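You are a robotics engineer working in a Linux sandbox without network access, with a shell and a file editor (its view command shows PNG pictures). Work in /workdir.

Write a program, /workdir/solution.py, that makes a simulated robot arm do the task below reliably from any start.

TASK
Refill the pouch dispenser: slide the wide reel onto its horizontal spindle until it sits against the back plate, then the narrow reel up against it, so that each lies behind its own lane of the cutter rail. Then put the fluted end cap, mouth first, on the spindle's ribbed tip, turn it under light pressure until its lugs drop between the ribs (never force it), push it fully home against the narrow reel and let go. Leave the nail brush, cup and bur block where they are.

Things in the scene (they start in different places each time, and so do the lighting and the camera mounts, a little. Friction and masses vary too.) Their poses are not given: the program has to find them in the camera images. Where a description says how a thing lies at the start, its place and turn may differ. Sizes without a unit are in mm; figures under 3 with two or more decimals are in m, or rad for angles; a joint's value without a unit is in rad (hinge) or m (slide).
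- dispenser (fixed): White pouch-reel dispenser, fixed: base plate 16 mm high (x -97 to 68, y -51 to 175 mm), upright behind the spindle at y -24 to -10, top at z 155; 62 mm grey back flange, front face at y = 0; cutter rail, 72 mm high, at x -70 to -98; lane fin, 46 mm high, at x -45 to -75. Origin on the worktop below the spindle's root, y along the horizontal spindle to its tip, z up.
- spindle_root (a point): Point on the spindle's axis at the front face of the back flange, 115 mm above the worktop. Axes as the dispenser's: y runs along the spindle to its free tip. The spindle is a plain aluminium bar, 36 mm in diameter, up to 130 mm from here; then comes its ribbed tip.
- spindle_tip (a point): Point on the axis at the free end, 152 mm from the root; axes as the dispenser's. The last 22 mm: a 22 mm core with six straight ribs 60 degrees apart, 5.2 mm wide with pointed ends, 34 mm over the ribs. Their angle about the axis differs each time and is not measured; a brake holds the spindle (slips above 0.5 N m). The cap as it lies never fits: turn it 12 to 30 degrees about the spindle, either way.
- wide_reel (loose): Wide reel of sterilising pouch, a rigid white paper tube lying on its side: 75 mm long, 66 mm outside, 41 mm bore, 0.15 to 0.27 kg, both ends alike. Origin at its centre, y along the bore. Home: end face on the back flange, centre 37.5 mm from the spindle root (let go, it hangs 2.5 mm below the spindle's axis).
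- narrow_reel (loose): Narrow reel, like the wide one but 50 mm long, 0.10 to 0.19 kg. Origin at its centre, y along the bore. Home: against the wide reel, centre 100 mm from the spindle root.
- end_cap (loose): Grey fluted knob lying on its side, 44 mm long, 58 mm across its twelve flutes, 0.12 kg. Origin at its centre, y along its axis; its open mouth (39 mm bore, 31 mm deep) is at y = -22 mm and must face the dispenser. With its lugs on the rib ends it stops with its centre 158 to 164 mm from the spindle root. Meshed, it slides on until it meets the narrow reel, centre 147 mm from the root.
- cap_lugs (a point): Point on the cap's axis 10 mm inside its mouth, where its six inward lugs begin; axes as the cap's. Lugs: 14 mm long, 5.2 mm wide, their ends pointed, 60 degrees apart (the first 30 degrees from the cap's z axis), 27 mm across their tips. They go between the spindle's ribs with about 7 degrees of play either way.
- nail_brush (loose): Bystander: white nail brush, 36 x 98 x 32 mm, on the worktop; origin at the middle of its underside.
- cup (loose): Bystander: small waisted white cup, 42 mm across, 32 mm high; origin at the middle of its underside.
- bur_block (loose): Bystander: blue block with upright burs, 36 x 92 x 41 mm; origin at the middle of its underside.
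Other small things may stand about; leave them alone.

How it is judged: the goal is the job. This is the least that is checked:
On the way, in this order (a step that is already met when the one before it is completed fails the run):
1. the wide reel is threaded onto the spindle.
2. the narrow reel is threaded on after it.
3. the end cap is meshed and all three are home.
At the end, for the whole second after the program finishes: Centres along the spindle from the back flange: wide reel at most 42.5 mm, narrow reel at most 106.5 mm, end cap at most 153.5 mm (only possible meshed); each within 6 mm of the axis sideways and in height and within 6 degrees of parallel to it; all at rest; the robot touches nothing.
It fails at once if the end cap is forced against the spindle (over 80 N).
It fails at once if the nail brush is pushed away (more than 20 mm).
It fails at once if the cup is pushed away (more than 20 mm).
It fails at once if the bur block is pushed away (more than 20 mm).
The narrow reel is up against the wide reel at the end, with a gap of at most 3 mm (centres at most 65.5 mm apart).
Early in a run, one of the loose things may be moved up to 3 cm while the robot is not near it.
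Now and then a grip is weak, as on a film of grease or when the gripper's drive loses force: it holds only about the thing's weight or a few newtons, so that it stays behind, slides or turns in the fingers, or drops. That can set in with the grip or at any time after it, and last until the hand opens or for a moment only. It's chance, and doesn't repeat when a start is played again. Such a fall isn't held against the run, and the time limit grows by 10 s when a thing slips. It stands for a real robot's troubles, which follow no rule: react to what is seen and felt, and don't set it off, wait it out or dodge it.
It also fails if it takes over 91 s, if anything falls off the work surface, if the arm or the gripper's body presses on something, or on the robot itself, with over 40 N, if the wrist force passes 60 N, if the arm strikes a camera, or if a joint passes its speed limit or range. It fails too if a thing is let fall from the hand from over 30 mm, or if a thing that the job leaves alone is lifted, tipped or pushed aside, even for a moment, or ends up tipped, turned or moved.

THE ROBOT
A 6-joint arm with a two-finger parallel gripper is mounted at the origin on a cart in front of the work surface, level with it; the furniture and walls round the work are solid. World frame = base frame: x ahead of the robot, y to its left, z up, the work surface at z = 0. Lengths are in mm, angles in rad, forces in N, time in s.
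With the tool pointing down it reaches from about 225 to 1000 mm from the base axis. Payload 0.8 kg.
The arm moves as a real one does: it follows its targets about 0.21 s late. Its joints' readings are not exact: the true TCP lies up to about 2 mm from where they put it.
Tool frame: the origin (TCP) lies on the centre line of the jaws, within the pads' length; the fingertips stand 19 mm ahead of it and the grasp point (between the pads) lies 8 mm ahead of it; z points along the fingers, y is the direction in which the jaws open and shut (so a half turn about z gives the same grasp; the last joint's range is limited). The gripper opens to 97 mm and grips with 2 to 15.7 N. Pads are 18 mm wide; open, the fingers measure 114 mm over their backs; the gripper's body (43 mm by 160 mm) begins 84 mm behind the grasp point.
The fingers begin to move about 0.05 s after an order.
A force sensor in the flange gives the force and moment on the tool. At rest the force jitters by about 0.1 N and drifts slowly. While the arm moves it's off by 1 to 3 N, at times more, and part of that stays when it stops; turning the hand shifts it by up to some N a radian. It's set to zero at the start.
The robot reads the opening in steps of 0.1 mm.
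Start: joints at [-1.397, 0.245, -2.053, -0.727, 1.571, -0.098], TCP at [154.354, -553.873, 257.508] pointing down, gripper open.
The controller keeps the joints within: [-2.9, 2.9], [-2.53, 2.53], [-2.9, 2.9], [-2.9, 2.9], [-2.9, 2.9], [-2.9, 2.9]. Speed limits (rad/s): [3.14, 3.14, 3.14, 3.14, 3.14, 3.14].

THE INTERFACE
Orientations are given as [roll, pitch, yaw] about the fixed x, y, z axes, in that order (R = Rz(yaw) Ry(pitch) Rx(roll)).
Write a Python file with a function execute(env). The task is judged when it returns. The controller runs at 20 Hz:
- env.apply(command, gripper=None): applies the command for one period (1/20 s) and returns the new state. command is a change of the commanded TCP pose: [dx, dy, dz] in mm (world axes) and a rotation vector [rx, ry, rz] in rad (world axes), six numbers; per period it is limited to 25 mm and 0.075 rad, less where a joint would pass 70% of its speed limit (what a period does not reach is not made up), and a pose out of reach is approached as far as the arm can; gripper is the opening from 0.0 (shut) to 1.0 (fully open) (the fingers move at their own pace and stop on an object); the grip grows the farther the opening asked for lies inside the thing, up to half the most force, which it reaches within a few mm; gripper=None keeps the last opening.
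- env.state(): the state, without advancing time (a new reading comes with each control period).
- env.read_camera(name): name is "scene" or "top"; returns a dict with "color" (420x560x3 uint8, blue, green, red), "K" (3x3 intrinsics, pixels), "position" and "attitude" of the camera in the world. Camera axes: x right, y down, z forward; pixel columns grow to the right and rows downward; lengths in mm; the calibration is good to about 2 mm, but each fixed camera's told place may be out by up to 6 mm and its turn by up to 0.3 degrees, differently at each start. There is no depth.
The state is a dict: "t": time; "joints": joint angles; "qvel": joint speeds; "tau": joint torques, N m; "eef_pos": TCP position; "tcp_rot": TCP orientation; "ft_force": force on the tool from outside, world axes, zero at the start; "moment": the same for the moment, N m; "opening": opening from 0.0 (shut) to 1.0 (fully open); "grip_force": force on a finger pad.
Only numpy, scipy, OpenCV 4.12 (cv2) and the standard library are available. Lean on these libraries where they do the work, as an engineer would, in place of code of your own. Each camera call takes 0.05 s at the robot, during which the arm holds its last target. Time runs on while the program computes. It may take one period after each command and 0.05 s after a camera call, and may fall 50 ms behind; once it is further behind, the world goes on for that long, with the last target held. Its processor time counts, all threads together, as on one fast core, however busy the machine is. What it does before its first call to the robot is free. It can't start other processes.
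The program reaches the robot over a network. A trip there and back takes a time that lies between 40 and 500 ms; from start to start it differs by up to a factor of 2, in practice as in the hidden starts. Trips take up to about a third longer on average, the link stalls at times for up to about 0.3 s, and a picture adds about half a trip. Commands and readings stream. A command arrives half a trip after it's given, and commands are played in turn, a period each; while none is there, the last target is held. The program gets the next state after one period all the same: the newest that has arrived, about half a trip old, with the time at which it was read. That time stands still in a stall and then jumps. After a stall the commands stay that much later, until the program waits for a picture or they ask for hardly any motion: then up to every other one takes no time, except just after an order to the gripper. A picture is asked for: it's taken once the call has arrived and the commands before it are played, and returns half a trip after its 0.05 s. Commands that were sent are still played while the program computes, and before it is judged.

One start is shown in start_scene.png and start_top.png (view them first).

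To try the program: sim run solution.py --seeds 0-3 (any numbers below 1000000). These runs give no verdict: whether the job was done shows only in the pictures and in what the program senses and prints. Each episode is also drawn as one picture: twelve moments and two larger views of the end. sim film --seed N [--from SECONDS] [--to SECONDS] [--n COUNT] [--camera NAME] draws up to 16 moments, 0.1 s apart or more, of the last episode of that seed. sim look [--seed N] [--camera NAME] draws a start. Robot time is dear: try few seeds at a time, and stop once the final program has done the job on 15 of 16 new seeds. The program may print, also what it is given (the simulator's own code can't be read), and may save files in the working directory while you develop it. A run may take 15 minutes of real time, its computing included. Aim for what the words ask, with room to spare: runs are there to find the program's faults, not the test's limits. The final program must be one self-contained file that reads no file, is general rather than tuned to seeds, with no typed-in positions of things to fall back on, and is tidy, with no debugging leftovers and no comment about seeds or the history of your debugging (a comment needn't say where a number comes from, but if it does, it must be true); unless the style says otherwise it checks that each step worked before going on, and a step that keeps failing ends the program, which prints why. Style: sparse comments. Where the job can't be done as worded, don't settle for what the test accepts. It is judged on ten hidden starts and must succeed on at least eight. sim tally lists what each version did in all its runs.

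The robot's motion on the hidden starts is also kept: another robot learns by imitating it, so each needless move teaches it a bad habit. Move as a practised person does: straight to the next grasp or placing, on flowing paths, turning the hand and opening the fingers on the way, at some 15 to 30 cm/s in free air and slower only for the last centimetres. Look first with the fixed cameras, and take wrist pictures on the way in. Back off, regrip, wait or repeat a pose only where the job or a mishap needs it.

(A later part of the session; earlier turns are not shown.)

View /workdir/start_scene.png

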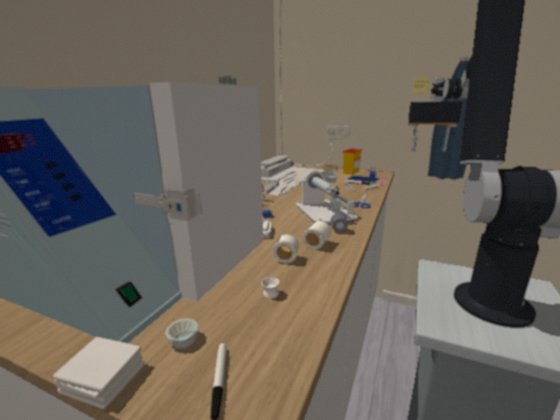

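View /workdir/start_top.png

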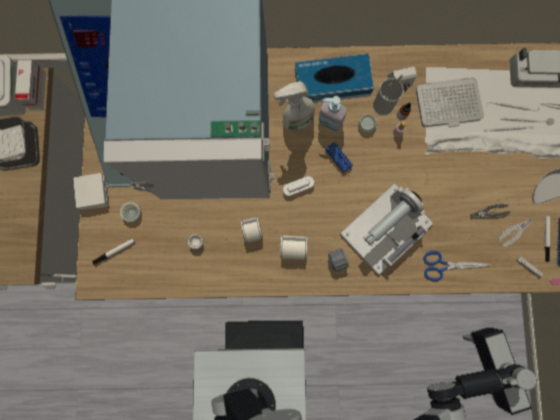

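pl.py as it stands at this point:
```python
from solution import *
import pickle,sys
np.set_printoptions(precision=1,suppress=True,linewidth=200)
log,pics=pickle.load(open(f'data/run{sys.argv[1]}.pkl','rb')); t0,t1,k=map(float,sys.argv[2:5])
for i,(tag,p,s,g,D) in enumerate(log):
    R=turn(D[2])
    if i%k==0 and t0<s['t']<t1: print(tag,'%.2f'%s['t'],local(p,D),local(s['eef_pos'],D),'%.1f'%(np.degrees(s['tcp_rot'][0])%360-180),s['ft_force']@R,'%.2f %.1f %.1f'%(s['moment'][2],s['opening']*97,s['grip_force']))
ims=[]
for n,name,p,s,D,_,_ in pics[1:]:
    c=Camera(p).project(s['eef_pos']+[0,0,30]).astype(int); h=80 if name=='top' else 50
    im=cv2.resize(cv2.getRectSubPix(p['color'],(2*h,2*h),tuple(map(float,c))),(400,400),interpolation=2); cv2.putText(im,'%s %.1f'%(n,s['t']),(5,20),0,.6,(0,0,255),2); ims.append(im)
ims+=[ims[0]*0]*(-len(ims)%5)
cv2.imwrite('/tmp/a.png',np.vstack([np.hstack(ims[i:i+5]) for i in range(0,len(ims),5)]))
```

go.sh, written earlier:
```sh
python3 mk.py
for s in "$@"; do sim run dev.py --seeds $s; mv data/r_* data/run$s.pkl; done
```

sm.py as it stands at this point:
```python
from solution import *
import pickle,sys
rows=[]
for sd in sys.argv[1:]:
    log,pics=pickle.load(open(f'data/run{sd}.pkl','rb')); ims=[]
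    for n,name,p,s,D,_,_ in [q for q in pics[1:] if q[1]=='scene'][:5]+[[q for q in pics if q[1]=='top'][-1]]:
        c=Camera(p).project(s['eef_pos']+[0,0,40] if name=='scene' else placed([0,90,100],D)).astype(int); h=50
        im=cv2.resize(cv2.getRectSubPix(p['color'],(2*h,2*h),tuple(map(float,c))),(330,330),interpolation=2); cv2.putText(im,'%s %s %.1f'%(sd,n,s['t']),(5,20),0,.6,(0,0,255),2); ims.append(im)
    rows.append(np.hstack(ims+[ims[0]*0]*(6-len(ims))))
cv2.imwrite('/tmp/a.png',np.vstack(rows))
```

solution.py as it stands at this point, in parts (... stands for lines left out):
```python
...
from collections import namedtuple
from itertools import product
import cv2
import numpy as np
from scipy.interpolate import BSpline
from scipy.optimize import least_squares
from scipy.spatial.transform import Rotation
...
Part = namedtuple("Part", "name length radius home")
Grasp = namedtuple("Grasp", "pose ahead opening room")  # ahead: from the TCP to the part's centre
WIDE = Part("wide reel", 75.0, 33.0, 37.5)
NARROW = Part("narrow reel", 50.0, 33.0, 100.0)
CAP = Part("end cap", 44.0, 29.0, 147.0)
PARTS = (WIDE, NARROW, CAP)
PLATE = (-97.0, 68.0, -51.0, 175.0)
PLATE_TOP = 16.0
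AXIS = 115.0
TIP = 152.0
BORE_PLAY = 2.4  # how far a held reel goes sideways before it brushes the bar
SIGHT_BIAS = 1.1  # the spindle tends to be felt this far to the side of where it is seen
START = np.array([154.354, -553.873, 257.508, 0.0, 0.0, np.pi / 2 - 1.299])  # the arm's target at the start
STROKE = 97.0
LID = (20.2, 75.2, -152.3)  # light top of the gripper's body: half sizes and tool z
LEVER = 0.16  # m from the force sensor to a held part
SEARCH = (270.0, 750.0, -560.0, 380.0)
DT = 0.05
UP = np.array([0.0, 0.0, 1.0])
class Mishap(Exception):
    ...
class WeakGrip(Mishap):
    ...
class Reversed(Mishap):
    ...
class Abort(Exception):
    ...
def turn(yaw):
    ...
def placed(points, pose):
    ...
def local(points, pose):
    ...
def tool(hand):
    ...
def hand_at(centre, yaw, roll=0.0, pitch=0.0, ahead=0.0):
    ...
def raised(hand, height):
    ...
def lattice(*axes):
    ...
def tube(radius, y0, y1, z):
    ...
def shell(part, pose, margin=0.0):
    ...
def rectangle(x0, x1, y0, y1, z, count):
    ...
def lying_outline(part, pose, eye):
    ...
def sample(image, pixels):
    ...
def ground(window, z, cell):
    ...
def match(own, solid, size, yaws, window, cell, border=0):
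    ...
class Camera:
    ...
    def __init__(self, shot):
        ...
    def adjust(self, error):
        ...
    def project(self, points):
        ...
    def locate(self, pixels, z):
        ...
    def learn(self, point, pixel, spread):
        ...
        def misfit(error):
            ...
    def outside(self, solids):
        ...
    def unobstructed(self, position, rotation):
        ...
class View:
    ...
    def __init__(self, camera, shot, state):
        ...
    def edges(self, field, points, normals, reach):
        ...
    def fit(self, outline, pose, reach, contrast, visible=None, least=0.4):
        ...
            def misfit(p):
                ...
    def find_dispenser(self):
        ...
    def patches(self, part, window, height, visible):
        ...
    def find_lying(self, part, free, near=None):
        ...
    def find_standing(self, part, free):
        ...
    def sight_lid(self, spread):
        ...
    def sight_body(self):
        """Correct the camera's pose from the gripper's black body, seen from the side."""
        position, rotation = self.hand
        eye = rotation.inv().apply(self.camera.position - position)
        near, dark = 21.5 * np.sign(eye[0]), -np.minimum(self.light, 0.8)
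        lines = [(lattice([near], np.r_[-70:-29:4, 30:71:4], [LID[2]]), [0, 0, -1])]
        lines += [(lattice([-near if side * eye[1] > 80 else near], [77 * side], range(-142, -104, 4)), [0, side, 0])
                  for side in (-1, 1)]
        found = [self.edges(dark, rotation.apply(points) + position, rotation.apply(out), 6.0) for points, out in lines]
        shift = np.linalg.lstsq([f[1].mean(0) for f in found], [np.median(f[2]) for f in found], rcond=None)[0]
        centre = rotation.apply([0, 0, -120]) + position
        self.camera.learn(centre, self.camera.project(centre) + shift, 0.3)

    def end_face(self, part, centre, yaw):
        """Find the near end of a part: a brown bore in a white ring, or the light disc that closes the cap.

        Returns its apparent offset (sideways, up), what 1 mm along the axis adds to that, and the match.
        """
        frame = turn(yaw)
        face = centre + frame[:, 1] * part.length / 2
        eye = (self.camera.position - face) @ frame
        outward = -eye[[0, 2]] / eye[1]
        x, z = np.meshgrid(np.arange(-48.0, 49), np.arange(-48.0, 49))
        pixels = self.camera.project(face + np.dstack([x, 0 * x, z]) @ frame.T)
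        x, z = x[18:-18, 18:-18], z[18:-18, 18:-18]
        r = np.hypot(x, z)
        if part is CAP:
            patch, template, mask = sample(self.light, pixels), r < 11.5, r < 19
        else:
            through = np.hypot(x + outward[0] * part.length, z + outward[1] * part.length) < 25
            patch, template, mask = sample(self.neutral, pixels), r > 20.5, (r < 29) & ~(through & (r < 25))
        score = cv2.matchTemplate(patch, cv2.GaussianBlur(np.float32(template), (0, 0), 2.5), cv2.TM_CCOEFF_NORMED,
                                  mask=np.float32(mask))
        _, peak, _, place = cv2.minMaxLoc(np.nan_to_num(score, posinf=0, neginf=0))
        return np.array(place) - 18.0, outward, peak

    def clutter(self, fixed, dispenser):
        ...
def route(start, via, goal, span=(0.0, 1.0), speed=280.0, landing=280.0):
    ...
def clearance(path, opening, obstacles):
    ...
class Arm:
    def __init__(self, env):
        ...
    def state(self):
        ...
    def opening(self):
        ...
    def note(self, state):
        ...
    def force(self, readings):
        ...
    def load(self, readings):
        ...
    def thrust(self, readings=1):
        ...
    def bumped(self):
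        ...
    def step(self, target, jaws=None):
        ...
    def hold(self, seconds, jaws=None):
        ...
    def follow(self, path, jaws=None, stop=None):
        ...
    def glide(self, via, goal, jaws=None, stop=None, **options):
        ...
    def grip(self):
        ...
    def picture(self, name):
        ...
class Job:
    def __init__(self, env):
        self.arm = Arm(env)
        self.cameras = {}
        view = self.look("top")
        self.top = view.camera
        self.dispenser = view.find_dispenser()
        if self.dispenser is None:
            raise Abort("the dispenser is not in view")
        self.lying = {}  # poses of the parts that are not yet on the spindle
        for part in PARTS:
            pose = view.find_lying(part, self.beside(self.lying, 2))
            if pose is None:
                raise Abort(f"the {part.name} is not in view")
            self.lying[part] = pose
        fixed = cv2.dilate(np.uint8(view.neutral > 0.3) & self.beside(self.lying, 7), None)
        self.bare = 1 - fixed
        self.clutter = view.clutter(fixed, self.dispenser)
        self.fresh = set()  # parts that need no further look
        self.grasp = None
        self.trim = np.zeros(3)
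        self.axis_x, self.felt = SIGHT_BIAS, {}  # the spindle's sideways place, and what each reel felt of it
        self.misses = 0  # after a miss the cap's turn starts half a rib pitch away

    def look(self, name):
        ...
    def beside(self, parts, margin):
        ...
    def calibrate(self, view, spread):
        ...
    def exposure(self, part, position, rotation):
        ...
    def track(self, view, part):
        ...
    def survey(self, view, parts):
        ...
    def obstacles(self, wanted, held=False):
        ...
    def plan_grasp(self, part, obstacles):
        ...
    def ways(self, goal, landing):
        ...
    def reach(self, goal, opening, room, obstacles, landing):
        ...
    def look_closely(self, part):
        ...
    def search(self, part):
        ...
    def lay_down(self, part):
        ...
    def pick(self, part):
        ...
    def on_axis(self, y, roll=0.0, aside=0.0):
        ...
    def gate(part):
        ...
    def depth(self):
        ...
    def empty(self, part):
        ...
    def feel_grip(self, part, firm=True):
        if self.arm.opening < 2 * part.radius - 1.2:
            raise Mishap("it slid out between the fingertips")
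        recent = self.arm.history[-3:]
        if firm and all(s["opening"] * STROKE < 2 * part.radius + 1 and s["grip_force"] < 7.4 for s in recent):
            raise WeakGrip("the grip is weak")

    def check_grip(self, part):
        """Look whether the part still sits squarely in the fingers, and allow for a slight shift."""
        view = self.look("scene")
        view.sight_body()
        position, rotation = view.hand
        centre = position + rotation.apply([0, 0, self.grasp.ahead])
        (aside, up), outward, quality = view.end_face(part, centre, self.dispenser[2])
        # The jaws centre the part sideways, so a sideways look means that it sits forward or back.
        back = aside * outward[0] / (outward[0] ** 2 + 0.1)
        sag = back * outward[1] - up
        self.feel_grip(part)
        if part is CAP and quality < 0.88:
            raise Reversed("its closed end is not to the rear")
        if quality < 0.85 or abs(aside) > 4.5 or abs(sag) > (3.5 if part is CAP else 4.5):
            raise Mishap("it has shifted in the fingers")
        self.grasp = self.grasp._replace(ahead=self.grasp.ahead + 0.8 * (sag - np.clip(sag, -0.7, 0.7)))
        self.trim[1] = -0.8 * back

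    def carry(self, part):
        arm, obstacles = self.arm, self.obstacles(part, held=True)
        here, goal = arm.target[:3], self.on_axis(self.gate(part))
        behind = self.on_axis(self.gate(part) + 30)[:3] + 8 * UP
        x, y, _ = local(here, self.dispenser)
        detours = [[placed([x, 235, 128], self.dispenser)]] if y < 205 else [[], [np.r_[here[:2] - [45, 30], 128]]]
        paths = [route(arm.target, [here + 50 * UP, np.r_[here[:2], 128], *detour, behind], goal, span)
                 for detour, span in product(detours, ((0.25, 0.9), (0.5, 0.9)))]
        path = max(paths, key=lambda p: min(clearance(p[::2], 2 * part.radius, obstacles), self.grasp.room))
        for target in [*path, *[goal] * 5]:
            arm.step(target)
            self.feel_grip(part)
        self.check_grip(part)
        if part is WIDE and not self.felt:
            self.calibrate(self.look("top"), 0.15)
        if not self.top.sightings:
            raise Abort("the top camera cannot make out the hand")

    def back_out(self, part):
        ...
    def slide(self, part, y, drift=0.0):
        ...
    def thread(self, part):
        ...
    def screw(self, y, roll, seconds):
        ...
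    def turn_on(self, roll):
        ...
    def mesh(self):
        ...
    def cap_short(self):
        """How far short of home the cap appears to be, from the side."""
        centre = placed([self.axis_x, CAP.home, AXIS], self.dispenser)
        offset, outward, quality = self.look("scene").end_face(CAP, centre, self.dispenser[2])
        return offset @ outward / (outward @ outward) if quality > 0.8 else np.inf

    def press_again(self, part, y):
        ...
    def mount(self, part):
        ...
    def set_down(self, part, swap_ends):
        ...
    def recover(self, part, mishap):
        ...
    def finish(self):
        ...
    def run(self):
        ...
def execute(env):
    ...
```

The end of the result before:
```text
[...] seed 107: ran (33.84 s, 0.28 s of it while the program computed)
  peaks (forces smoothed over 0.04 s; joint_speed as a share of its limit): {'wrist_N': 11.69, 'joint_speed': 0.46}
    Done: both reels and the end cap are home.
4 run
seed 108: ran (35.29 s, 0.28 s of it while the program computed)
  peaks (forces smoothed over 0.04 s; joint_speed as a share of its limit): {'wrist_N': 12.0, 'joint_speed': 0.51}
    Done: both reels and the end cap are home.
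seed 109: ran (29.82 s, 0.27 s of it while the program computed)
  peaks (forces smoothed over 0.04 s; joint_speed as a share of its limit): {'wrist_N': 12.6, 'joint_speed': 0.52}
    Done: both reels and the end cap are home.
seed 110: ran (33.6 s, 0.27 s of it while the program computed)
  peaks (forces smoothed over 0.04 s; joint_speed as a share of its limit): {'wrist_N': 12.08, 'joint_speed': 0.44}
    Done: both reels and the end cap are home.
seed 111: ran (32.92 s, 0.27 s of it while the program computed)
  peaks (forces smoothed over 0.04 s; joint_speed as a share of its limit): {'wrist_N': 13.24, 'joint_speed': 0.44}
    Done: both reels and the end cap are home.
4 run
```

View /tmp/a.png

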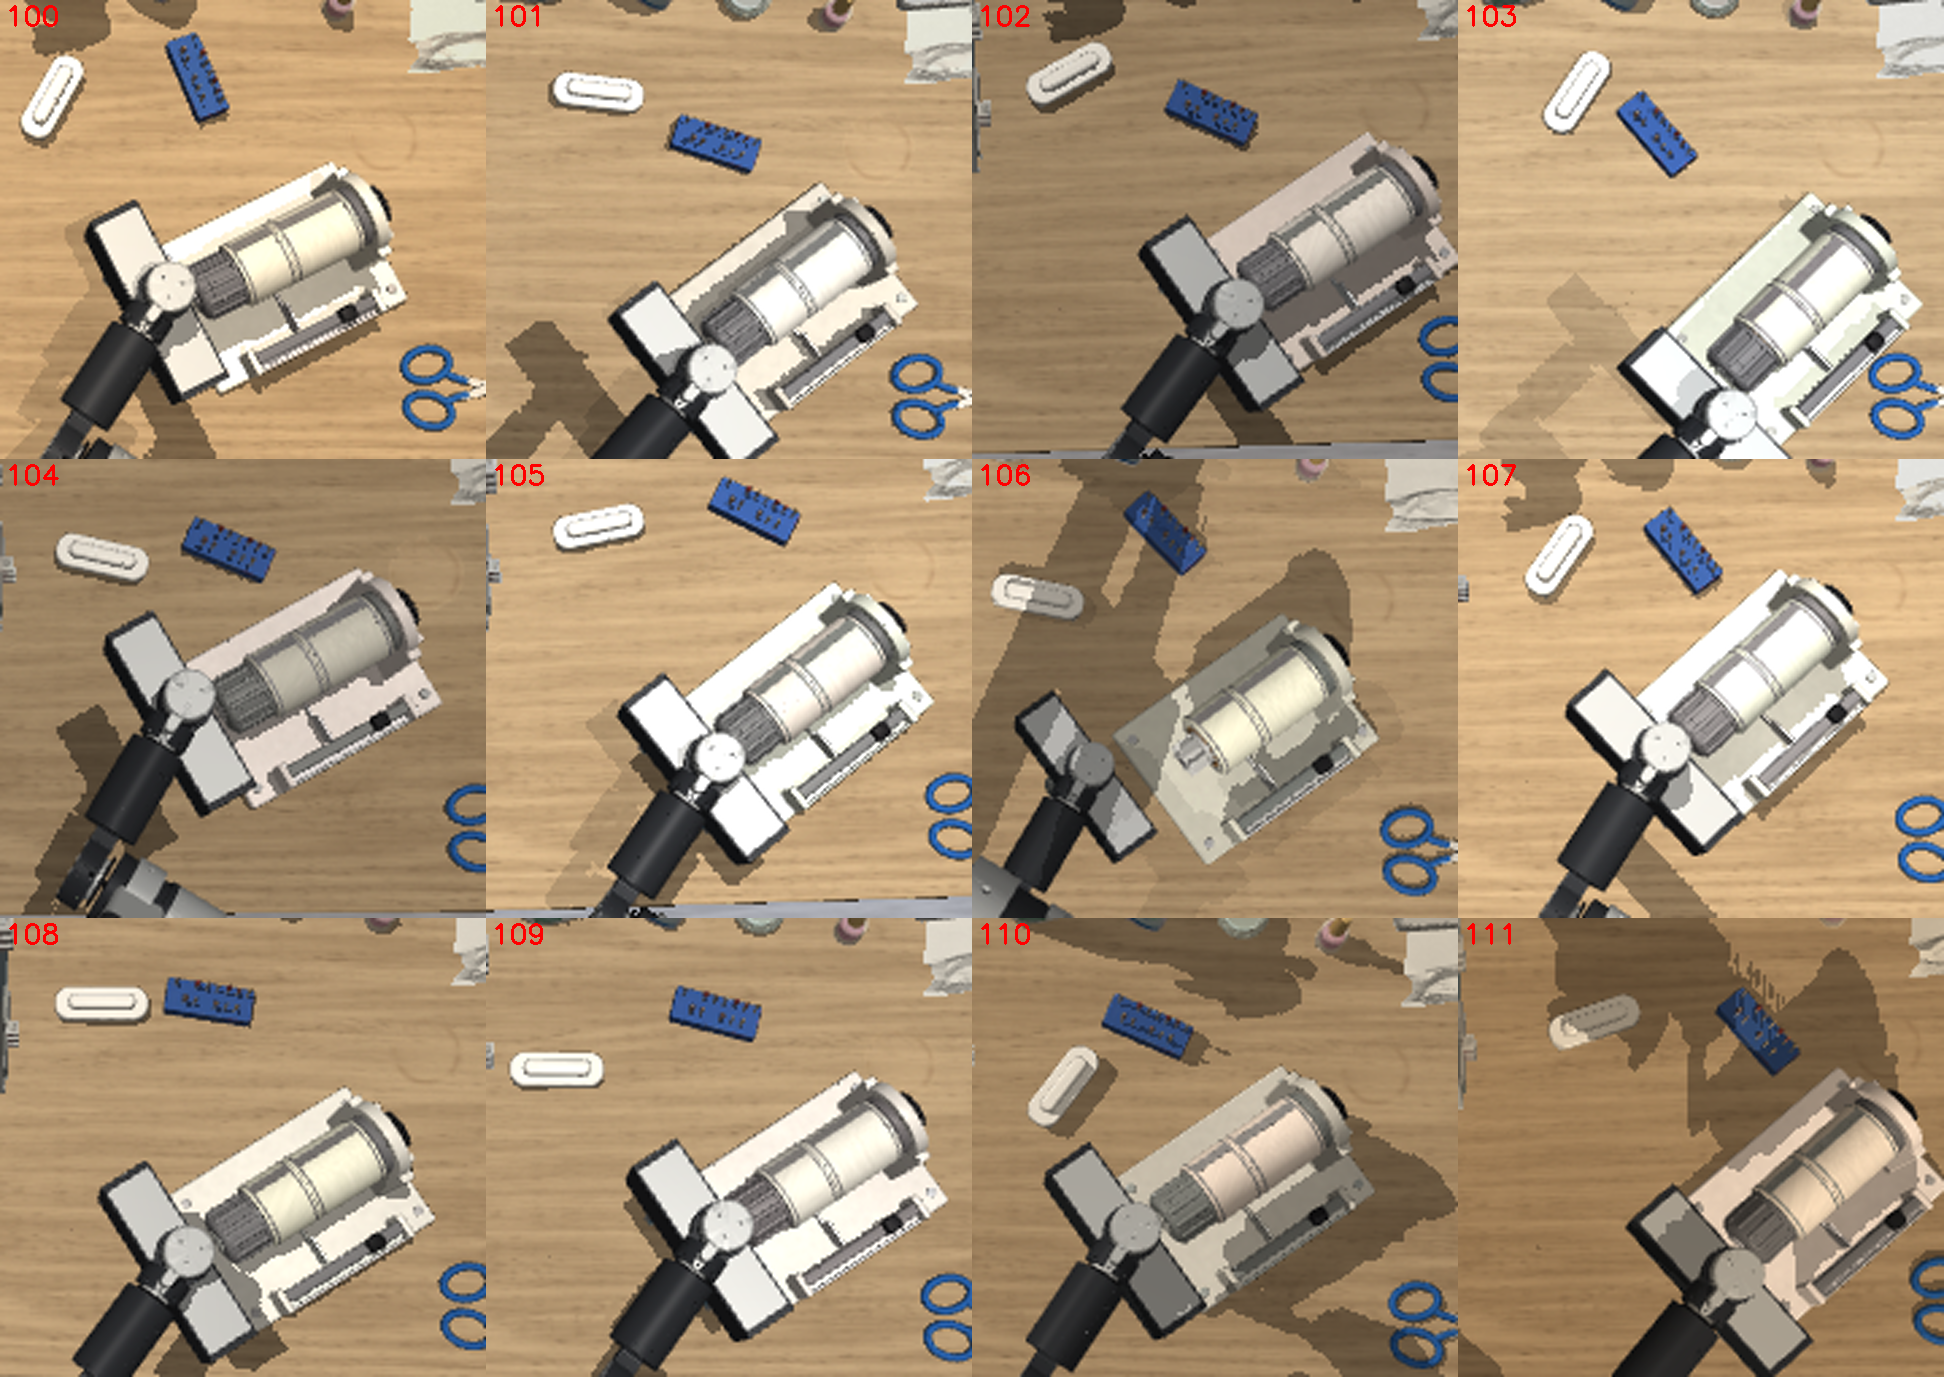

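```bash
cd /workdir && cp solution.py v5.py && cat /tmp/h.py - <<'E' | python3 -
rep("        sag = back * outward[1] - up\n","        sag = back * outward[1] - up\n        print('  grip', aside, up, round(back, 1), round(sag, 1), round(quality, 2), round(self.arm.state['t'], 1))  #D\n")
rep("        centre = rotation.apply([0, 0, -120]) + position\n","        centre = rotation.apply([0, 0, -120]) + position\n        print('  body', shift.round(2), [np.percentile(f[2],[20,50,80]).round(1) for f in found])  #D\n")
E
bash go.sh 106; python3 pl.py 106 0 0 1
```

View /tmp/a.png

```text
seed 106: ran (58.79 s, 0.3 s of it while the program computed)
  peaks (forces smoothed over 0.04 s; joint_speed as a share of its limit): {'wrist_N': 11.79, 'joint_speed': 0.45}
      body [-1.03 -0.46] [array([0.2, 0.4, 0.6]), array([0.7, 1.1, 1.4]), array([-1.2, -0.9, -0.6])]
      grip 0.0 0.0 -0.0 0.0 0.99 6.9
      body [-0.34 -0.44] [array([0.1, 0.4, 0.8]), array([-0. ,  0.2,  0.4]), array([-0.5, -0.4, -0.1])]
      grip 0.0 -1.0 -0.0 1.0 0.99 15.6
      body [-0.16 -0.24] [array([-0.1,  0.2,  0.4]), array([0.2, 0.3, 0.4]), array([-0.2, -0. ,  0.1])]
      grip -3.0 -9.0 4.6 7.3 0.95 23.9
    Trying the end cap again: it has shifted in the fingers.
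      body [0.23 0.09] [array([-0.3, -0.1,  0.2]), array([-0.5, -0.4, -0.4]), array([-0.1,  0. ,  0.3])]
      grip -2.0 -5.0 3.1 3.9 0.9 30.5
    Trying the end cap again: it has shifted in the fingers.
      body [ 0.14 -0.15] [array([-0.3,  0.2,  0.4]), array([-0.5, -0.4, -0.3]), array([-0.2, -0.1,  0.3])]
      grip -2.0 -5.0 3.1 3.9 0.88 36.9
    Trying the end cap again: it has shifted in the fingers.
      body [ 0.16 -0.24] [array([0. , 0.2, 0.5]), array([-0.4, -0.3, -0.2]), array([-0.2,  0.1,  0.3])]
      grip -2.0 -4.0 3.1 2.9 0.88 43.5
    Trying the end cap again: its closed end is not to the rear.
      body [0.22 0.25] [array([-0.4, -0.2,  0. ]), array([-0.2, -0. ,  0.1]), array([0.3, 0.4, 0.6])]
      grip -4.0 -18.0 6.2 15.7 0.05 54.0
    Trying the end cap again: its closed end is not to the rear.
    Stopped: the end cap would not go on in five tries.
```

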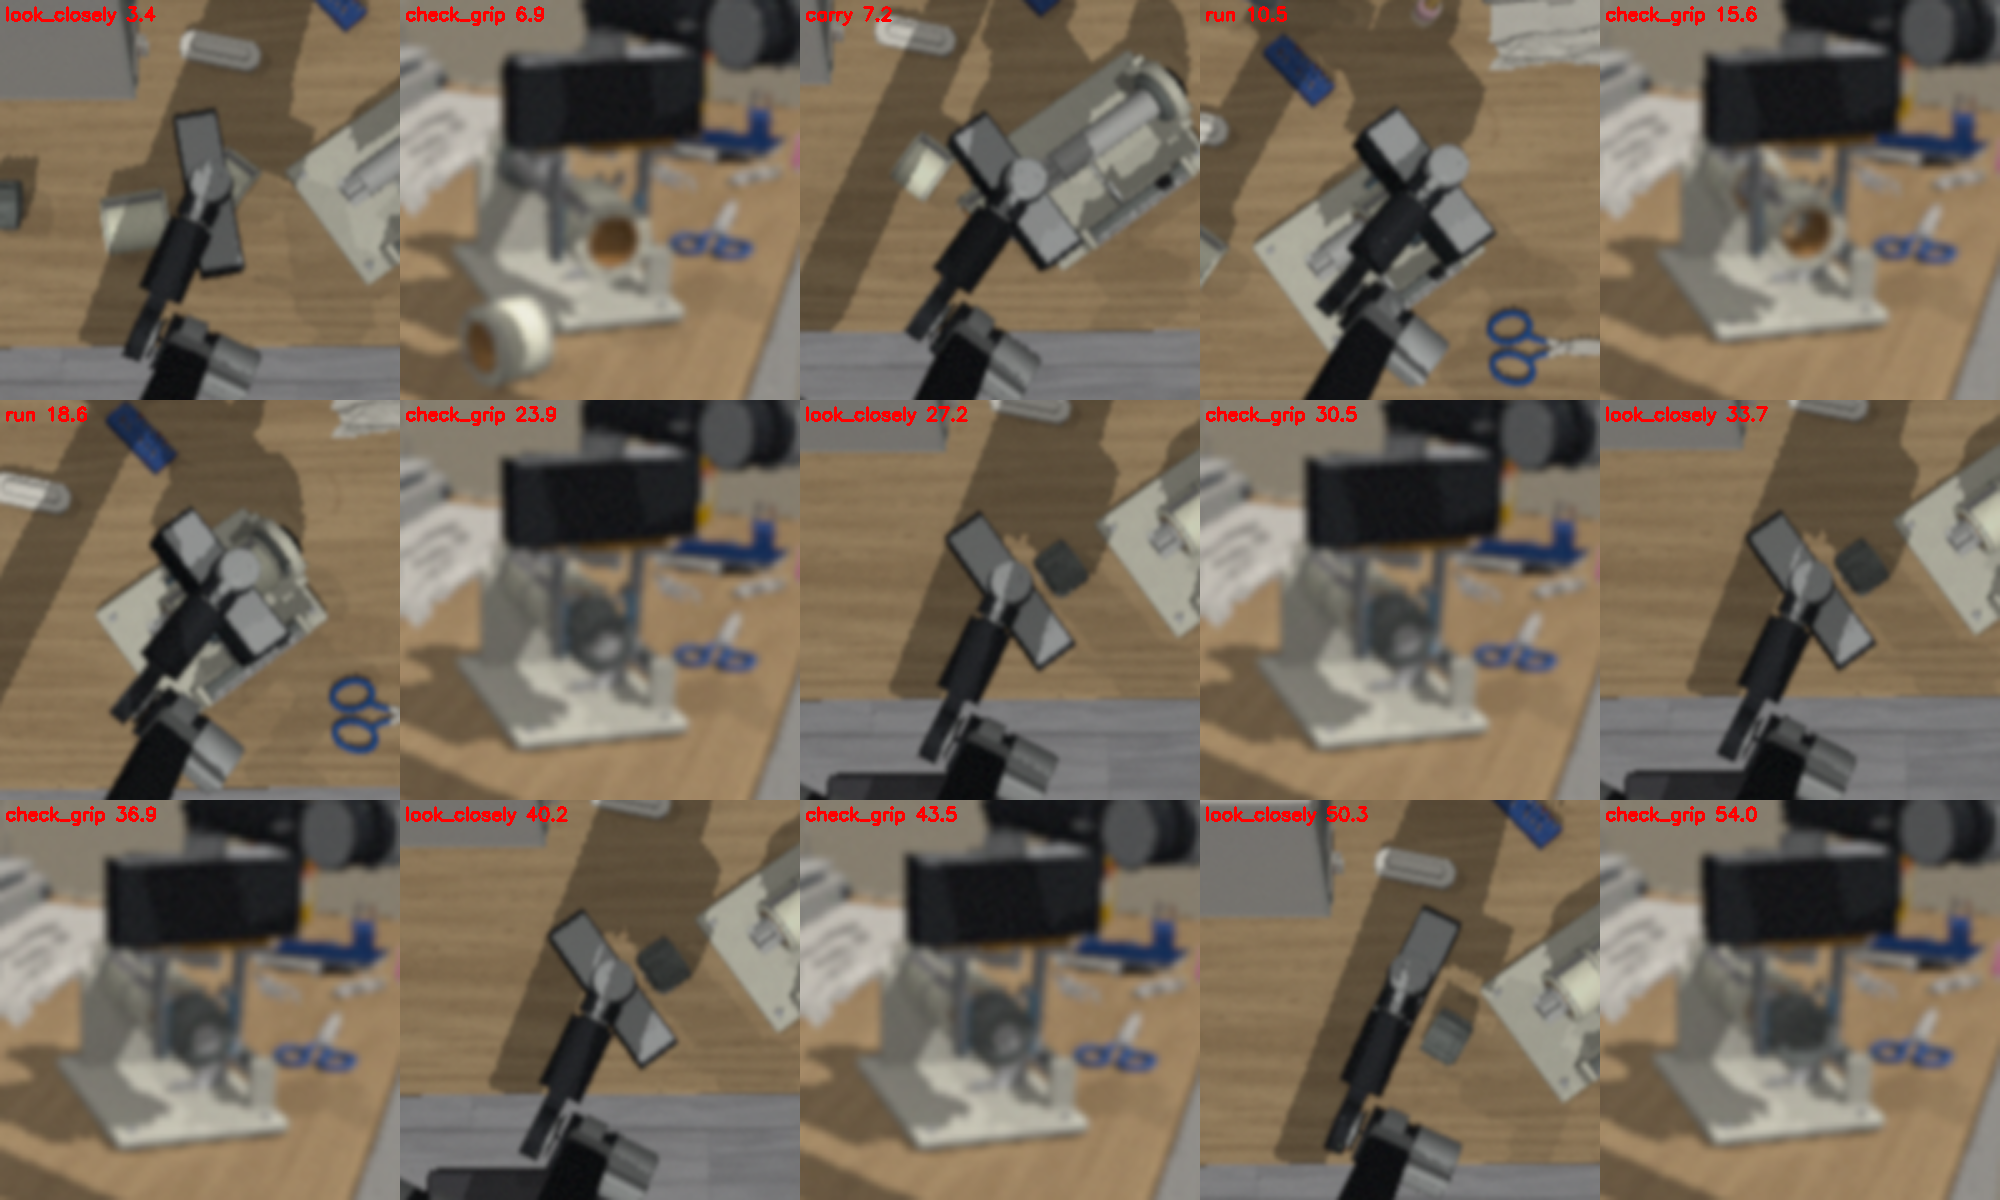

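```bash
cd /workdir && cat > cp.py <<'E'
from solution import *
import pickle
out=[]
for sd in (106,4,12,14,20,21,22,23,5,0,2,3,6,7,8):
    log,pics=pickle.load(open(f'data/run{sd}.pkl','rb')); cam=None; c=0
    for n,name,sh,s,D,si,k in pics:
        if name!='scene': continue
        cam=cam or Camera(sh); v=View(cam,sh,s)
        if n=='check_grip': v.sight_body()
        if k>1 or (c>=3 and sd!=106): continue
        c+=1
        pos,rot=v.hand
        centre=pos+rot.apply([0,0,-3]) if n=='check_grip' else placed([1,147,115],D)
        frame=turn(D[2]); face=centre+frame[:,1]*22
        x,z=np.meshgrid(np.arange(-48.,49),np.arange(-48.,49))
        px=cam.project(face+np.dstack([x,0*x,z])@frame.T)
        out.append((sd,n,s['t'],sample(sh['color'].astype('f4'),px),sample(v.light,px)))
pickle.dump(out,open('data/faces.pkl','wb'))
ims=[]
for sd,n,t,c,l in out:
    im=cv2.resize(np.clip(c[::-1]*1.7,0,255).astype('u1'),None,fx=2.5,fy=2.5,interpolation=2); cv2.putText(im,f'{sd} {n[:5]} {t:.0f}',(2,14),0,.5,(0,0,255),1); ims.append(im)
ims+=[ims[0]*0]*(-len(ims)%8)
cv2.imwrite('/tmp/a.png',np.vstack([np.hstack(ims[i:i+8]) for i in range(0,len(ims),8)]))
E
python3 cp.py 2>&1 | grep -v body
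```

View /tmp/a.png

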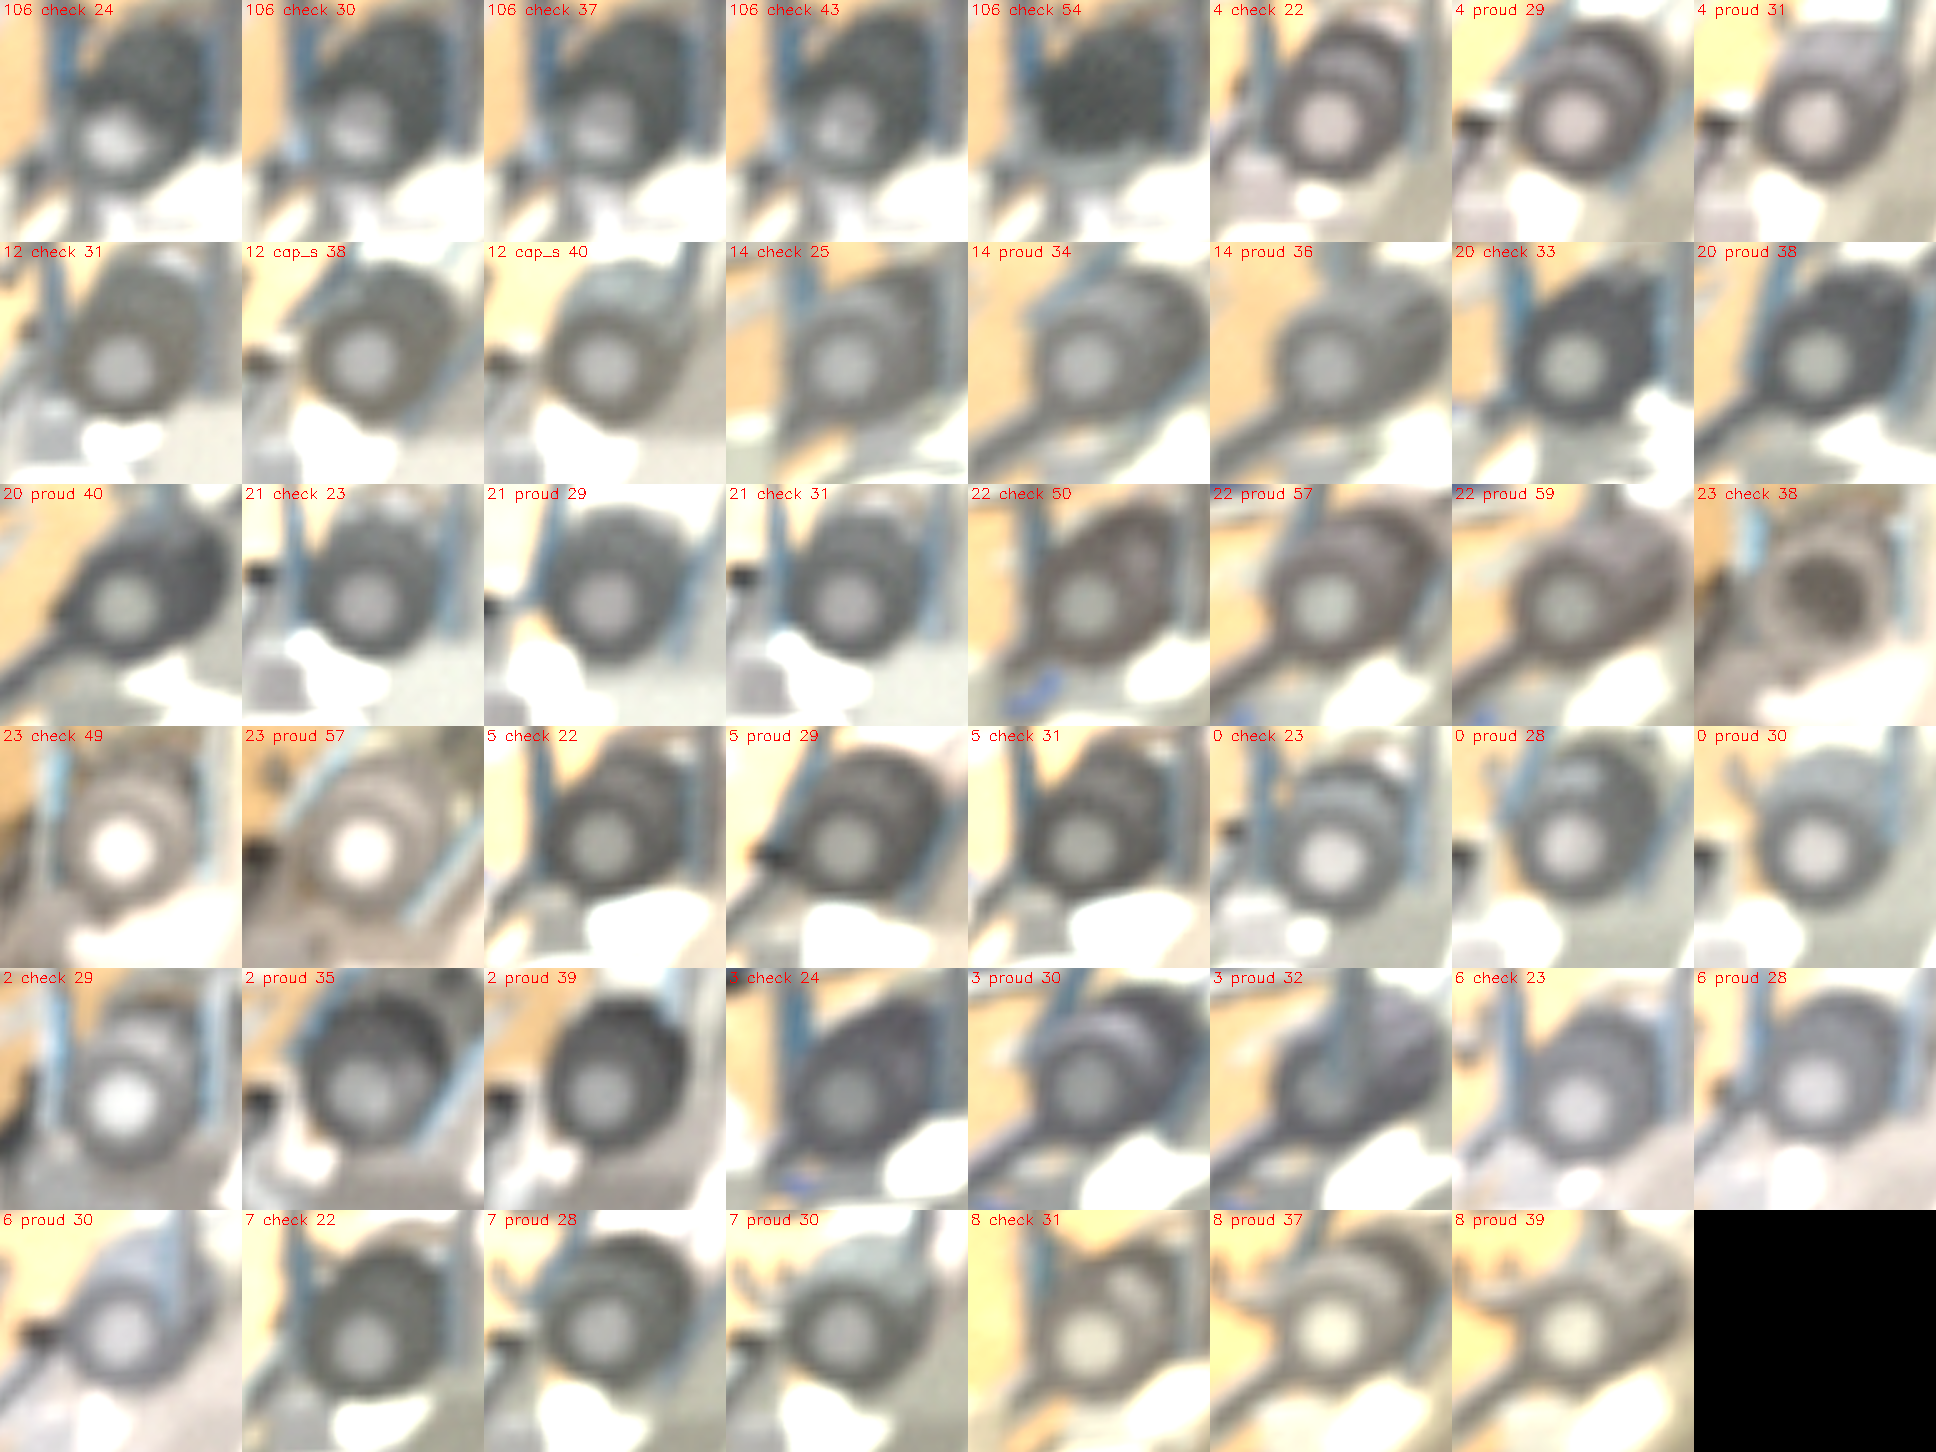

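```bash
cd /workdir && cat > cq.py <<'E'
import pickle,cv2,numpy as np
F=pickle.load(open('data/faces.pkl','rb'))
x,z=np.meshgrid(np.arange(-30.,31),np.arange(-30.,31)); r=np.hypot(x,z)
def old(l):
    s=cv2.matchTemplate(l,cv2.GaussianBlur(np.float32(r<11.5),(0,0),2.5),cv2.TM_CCOEFF_NORMED,mask=np.float32(r<19)); _,p,_,q=cv2.minMaxLoc(np.nan_to_num(s,posinf=0,neginf=0)); return np.array(q)-18,round(p,2)
def new(l,eps,R=12.,w=1.5):
    g=np.dstack(np.gradient(cv2.GaussianBlur(np.log(l+.02),(0,0),1.0))[::-1]); g=g/np.hypot(np.linalg.norm(g,axis=2,keepdims=True),eps)
    ring=np.exp(-.5*((r-R)/w)**2); t=-np.dstack([x,z])/R*(ring/ring.sum())[...,None]
    s=cv2.matchTemplate(np.float32(g),np.float32(t),cv2.TM_CCORR); _,p,_,q=cv2.minMaxLoc(s); return np.array(q)-18,round(p,2)
for sd,n,t,c,l in F: print(sd,n[:5],round(t),*old(l),'|',*new(l,.01),'|',*new(l,.025),'|',*new(l,.01,12.5,1.))
E
python3 cq.py
```

```text
106 check 24 [-3 -9] 0.95 | [-3 -8] 0.97 | [-2 -8] 0.9 | [-3 -8] 0.97
106 check 30 [-2 -5] 0.9 | [-1 -4] 0.96 | [-1 -3] 0.85 | [-1 -4] 0.95
106 check 37 [-2 -5] 0.88 | [-1 -3] 0.95 | [ 0 -2] 0.84 | [-1 -3] 0.95
106 check 43 [-2 -4] 0.88 | [-1 -2] 0.94 | [-1 -2] 0.83 | [-1 -3] 0.94
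106 check 54 [ -4 -18] 0.05 | [ -3 -17] 0.17 | [ 18 -18] 0.18 | [ 18 -18] 0.17
4 check 22 [-1 -1] 0.99 | [-1 -1] 1.0 | [-1 -2] 0.92 | [-1 -1] 0.99
4 proud 29 [ 0 -1] 0.99 | [ 0 -1] 0.99 | [ 0 -1] 0.92 | [ 0 -1] 0.99
4 proud 31 [ 0 -1] 0.98 | [ 0 -1] 0.99 | [ 0 -1] 0.91 | [ 0 -1] 0.98
12 check 31 [ 0 -2] 0.98 | [ 0 -2] 0.98 | [ 0 -2] 0.88 | [ 0 -2] 0.98
12 cap_s 38 [1 1] 0.99 | [1 1] 0.98 | [1 1] 0.87 | [1 1] 0.98
12 cap_s 40 [ 1 -2] 0.98 | [ 0 -1] 0.98 | [ 0 -1] 0.85 | [ 0 -1] 0.97
14 check 25 [-1 -1] 0.98 | [-1 -2] 0.96 | [-1 -2] 0.8 | [-1 -2] 0.96
14 proud 34 [-2 -1] 0.98 | [-1 -1] 0.96 | [-1 -1] 0.81 | [-1 -1] 0.96
14 proud 36 [-1 -2] 0.98 | [-1 -2] 0.95 | [-1 -2] 0.77 | [-1 -2] 0.95
20 check 33 [ 0 -1] 0.99 | [ 0 -1] 1.0 | [ 0 -1] 0.92 | [ 0 -1] 0.99
20 proud 38 [1 0] 0.99 | [1 0] 1.0 | [1 0] 0.92 | [1 0] 0.99
20 proud 40 [ 2 -1] 0.99 | [ 2 -1] 1.0 | [ 2 -1] 0.92 | [ 2 -1] 0.99
21 check 23 [1 1] 0.98 | [2 1] 0.98 | [2 1] 0.88 | [2 0] 0.98
21 proud 29 [0 1] 0.98 | [0 0] 0.98 | [0 0] 0.88 | [0 0] 0.98
21 check 31 [0 1] 0.98 | [0 0] 0.98 | [0 0] 0.87 | [0 0] 0.98
22 check 50 [-1 -1] 0.98 | [-1  0] 0.98 | [-1  0] 0.85 | [-1  0] 0.97
22 proud 57 [-2 -1] 0.98 | [-2 -1] 0.99 | [-2 -1] 0.88 | [-2 -1] 0.98
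22 proud 59 [-2 -1] 0.98 | [-2 -2] 0.97 | [-2 -2] 0.82 | [-2 -1] 0.97
23 check 38 [-16 -11] 0.37 | [-17  -1] 0.44 | [-17  -2] 0.35 | [-18 -13] 0.43
23 check 49 [ 0 -1] 0.99 | [ 0 -1] 1.0 | [ 0 -1] 0.92 | [ 0 -1] 0.99
23 proud 57 [ 0 -2] 0.99 | [ 0 -2] 1.0 | [ 0 -2] 0.92 | [ 0 -2] 0.99
5 check 22 [-1  1] 0.99 | [-1  1] 0.99 | [-1  1] 0.91 | [-1  1] 0.99
5 proud 29 [-1  0] 0.99 | [0 0] 0.99 | [0 0] 0.9 | [0 0] 0.98
5 check 31 [-2  0] 0.99 | [-2  0] 0.99 | [-2  0] 0.91 | [-2  0] 0.99
0 check 23 [ 0 -5] 0.99 | [ 0 -6] 0.99 | [ 0 -6] 0.92 | [ 0 -6] 0.99
0 proud 28 [-2  1] 0.98 | [-1  0] 0.99 | [-1  0] 0.9 | [-1  0] 0.98
0 proud 30 [ 1 -2] 0.99 | [ 0 -2] 0.99 | [ 0 -2] 0.91 | [ 0 -2] 0.99
2 check 29 [ 1 -6] 0.98 | [ 1 -6] 0.99 | [ 1 -6] 0.92 | [ 1 -6] 0.99
2 proud 35 [ 1 -2] 0.91 | [ 0 -2] 0.95 | [-1 -1] 0.84 | [ 0 -2] 0.95
2 proud 39 [-1 -2] 0.99 | [-1 -2] 0.99 | [-1 -3] 0.91 | [-1 -3] 0.99
3 check 24 [ 0 -5] 0.99 | [ 0 -5] 0.97 | [ 0 -5] 0.83 | [ 0 -5] 0.97
3 proud 30 [-1  0] 0.96 | [-1  0] 0.96 | [-1  0] 0.81 | [-1  0] 0.96
3 proud 32 [-2 -1] 0.87 | [-2 -2] 0.85 | [-2 -2] 0.7 | [-2 -3] 0.85
6 check 23 [ 2 -8] 0.99 | [ 2 -8] 0.98 | [ 2 -8] 0.86 | [ 2 -8] 0.98
6 proud 28 [0 0] 0.99 | [0 0] 0.98 | [0 0] 0.86 | [0 0] 0.98
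6 proud 30 [ 0 -1] 0.98 | [ 0 -2] 0.98 | [ 0 -2] 0.85 | [ 0 -2] 0.97
7 check 22 [ 1 -6] 0.99 | [ 1 -6] 0.99 | [ 0 -6] 0.89 | [ 1 -6] 0.98
7 proud 28 [-1  0] 0.98 | [-1  0] 0.98 | [-1  0] 0.88 | [-1  0] 0.98
7 proud 30 [-1 -1] 0.98 | [-1 -2] 0.98 | [-1 -2] 0.87 | [-1 -2] 0.98
8 check 31 [ 1 -5] 0.98 | [ 1 -5] 0.99 | [ 0 -5] 0.89 | [ 1 -5] 0.98
8 proud 37 [0 0] 0.98 | [ 0 -1] 0.99 | [ 0 -1] 0.89 | [ 0 -1] 0.98
8 proud 39 [ 0 -1] 0.98 | [ 0 -1] 0.99 | [ 0 -1] 0.89 | [ 0 -1] 0.98
```

```bash
cd /workdir && sed -i '$d' cq.py && cat >> cq.py <<'E'
for sd,n,t,c,l in F: print(sd,n[:5],round(t),*old(l),'|',*new(l,.005),'|',*new(l,.003,12.,2.),'|',*new(l,.005,12.,2.5))
E
python3 cq.py | head -30
```

```text
106 check 24 [-3 -9] 0.95 | [-3 -8] 0.99 | [-2 -8] 0.99 | [-2 -7] 0.98
106 check 30 [-2 -5] 0.9 | [-1 -4] 0.98 | [-1 -3] 0.98 | [-1 -3] 0.97
106 check 37 [-2 -5] 0.88 | [-1 -3] 0.97 | [-1 -3] 0.98 | [ 0 -2] 0.96
106 check 43 [-2 -4] 0.88 | [-1 -3] 0.97 | [-1 -2] 0.97 | [-1 -2] 0.95
106 check 54 [ -4 -18] 0.05 | [ -3 -17] 0.21 | [ -3 -17] 0.19 | [ 18 -18] 0.18
4 check 22 [-1 -1] 0.99 | [-1 -1] 1.01 | [-1 -1] 1.02 | [-1 -1] 1.01
4 proud 29 [ 0 -1] 0.99 | [ 0 -1] 1.01 | [ 1 -1] 1.01 | [ 1 -1] 1.0
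4 proud 31 [ 0 -1] 0.98 | [ 0 -1] 1.0 | [ 0 -1] 1.01 | [ 1 -1] 0.99
12 check 31 [ 0 -2] 0.98 | [ 0 -2] 1.0 | [ 1 -1] 1.01 | [ 0 -1] 0.99
12 cap_s 38 [1 1] 0.99 | [1 1] 1.0 | [2 1] 1.01 | [2 1] 1.0
12 cap_s 40 [ 1 -2] 0.98 | [ 0 -1] 1.0 | [ 1 -1] 1.0 | [ 1 -1] 0.97
14 check 25 [-1 -1] 0.98 | [-1 -2] 1.0 | [ 0 -2] 1.01 | [ 0 -2] 0.98
14 proud 34 [-2 -1] 0.98 | [-1 -1] 1.0 | [-1 -2] 1.0 | [-1 -2] 0.96
14 proud 36 [-1 -2] 0.98 | [-1 -2] 0.99 | [-1 -3] 0.99 | [ 0 -3] 0.95
20 check 33 [ 0 -1] 0.99 | [ 0 -1] 1.01 | [ 0 -1] 1.02 | [ 0 -1] 1.02
20 proud 38 [1 0] 0.99 | [1 0] 1.01 | [1 0] 1.02 | [2 1] 1.02
20 proud 40 [ 2 -1] 0.99 | [ 2 -1] 1.01 | [2 0] 1.02 | [2 0] 1.01
21 check 23 [1 1] 0.98 | [2 1] 1.0 | [2 1] 1.01 | [2 1] 0.97
21 proud 29 [0 1] 0.98 | [0 1] 1.0 | [1 1] 1.01 | [1 1] 0.99
21 check 31 [0 1] 0.98 | [0 1] 1.0 | [0 1] 1.0 | [0 1] 0.97
22 check 50 [-1 -1] 0.98 | [-1  0] 1.0 | [-1  0] 1.01 | [-1  0] 1.0
22 proud 57 [-2 -1] 0.98 | [-2 -1] 1.0 | [-2 -1] 1.02 | [-1 -1] 1.0
22 proud 59 [-2 -1] 0.98 | [-2 -1] 1.0 | [-2 -2] 1.0 | [-1 -2] 0.97
23 check 38 [-16 -11] 0.37 | [-17  -1] 0.47 | [-18 -13] 0.45 | [-18 -13] 0.43
23 check 49 [ 0 -1] 0.99 | [ 0 -1] 1.01 | [ 0 -2] 1.02 | [-1 -2] 1.02
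23 proud 57 [ 0 -2] 0.99 | [ 0 -2] 1.01 | [ 0 -2] 1.02 | [ 0 -3] 1.02
5 check 22 [-1  1] 0.99 | [-1  1] 1.01 | [-1  1] 1.01 | [-1  1] 0.99
5 proud 29 [-1  0] 0.99 | [0 0] 1.01 | [0 0] 1.01 | [0 0] 0.98
5 check 31 [-2  0] 0.99 | [-2  0] 1.01 | [-2  0] 1.01 | [-2  1] 0.98
0 check 23 [ 0 -5] 0.99 | [ 0 -5] 1.01 | [ 1 -6] 1.02 | [ 1 -6] 1.0
```

```bash
cd /workdir && cat /tmp/h.py - <<'E' | python3 -
between("        if part is CAP:\n            patch, template","        _, peak, _, place = cv2.minMaxLoc(np.nan","""        if part is CAP:  # only the direction of the disc's edge counts, as a shadow may lie across it
            slope = np.dstack(np.gradient(cv2.GaussianBlur(np.log(sample(self.light, pixels) + 0.02), (0, 0), 1.0)))
            slope /= np.hypot(np.linalg.norm(slope, axis=2, keepdims=True), 0.005)
            rim = np.exp(-((r - 12) / 2.8) ** 2)
            inward = -np.dstack([z, x]) * (rim / np.sum(rim * r))[..., None]
            score = cv2.matchTemplate(slope, np.float32(inward), cv2.TM_CCORR)
        else:
            through = np.hypot(x + outward[0] * part.length, z + outward[1] * part.length) < 25
            ring, mask = cv2.GaussianBlur(np.float32(r > 20.5), (0, 0), 2.5), (r < 29) & ~(through & (r < 25))
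            score = cv2.matchTemplate(sample(self.neutral, pixels), ring, cv2.TM_CCOEFF_NORMED, mask=np.float32(mask))
""")
between("        if part is CAP and quality < 0.88:","    def carry",'''        if part is CAP and quality < 0.65:
            raise Reversed("its closed end is not to the rear")
        if quality < 0.85 or abs(aside) > 4.5 or abs(sag) > (3.5 if part is CAP else 4.5):
            before, self.doubted = self.doubted, np.array([aside, up])
            if np.linalg.norm(self.doubted - before) > 1.5:  # the same look after a fresh grip is a trick of the light
                raise Mishap("it has shifted in the fingers")
        else:
            trust = np.interp(quality, [0.95, 0.98], [0.3, 0.8])
            self.grasp = self.grasp._replace(ahead=self.grasp.ahead + trust * (sag - np.clip(sag, -0.7, 0.7)))
            self.trim[1] = -trust * back
        self.doubted = np.full(2, np.inf)

''')
rep('''        self.misses = 0 ''','''        self.doubted = np.full(2, np.inf)  # how the held part looked when its grip was last rejected
        self.misses = 0 ''')
rep("if quality > 0.8 else np.inf","if quality > 0.7 else np.inf")
E
cat > cr.py <<'E'
from solution import *
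import pickle,io,contextlib
for sd in (106,4,12,14,20,21,22,23):
    log,pics=pickle.load(open(f'data/run{sd}.pkl','rb')); cam=None
    for n,name,sh,s,D,si,k in pics:
        if name!='scene': continue
        cam=cam or Camera(sh); v=View(cam,sh,s)
        with contextlib.redirect_stdout(io.StringIO()):
            if n=='check_grip': v.sight_body()
        if k>1 or n!='check_grip': continue
        o,_,q=v.end_face(CAP,v.hand[0]+v.hand[1].apply([0,0,-3]),D[2]); print(sd,o,round(q,3),end='; ')
E
python3 cr.py; echo; bash go.sh 106 | grep -v body; python3 tm.py 106
```

View /tmp/a.png

```text
106 [-2. -8.] 0.961; 106 [-1. -3.] 0.949; 106 [-1. -3.] 0.947; 106 [-1. -2.] 0.939; 106 [ -3. -17.] 0.17; 4 [-1. -1.] 0.987; 12 [ 1. -1.] 0.976; 14 [-1. -2.] 0.97; 20 [ 0. -1.] 0.992; 21 [2. 1.] 0.974; 21 [0. 1.] 0.973; 21 [0. 1.] 0.975; 21 [-1. -2.] 0.943; 21 [-2. -6.] 0.98; 21 [1. 2.] 0.975; 21 [ 0. -1.] 0.975; 21 [1. 2.] 0.975; 22 [-1.  0.] 0.98; 23 [-18. -13.] 0.43; 23 [ 0. -2.] 0.99; 
seed 106: ran (41.5 s, 0.3 s of it while the program computed)
  peaks (forces smoothed over 0.04 s; joint_speed as a share of its limit): {'wrist_N': 12.18, 'joint_speed': 0.45}
      grip 0.0 0.0 -0.0 0.0 0.99 6.9
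    Trying the narrow reel again: the grip is weak.
      grip 0.0 -5.0 -0.0 5.0 0.99 18.2
    Trying the narrow reel again: it has shifted in the fingers.
      grip 0.0 -1.0 -0.0 1.0 0.99 24.9
      grip -2.0 -4.0 3.1 2.9 0.97 32.9
    Done: both reels and the end cap are home.
L 0.17198162847454992
```

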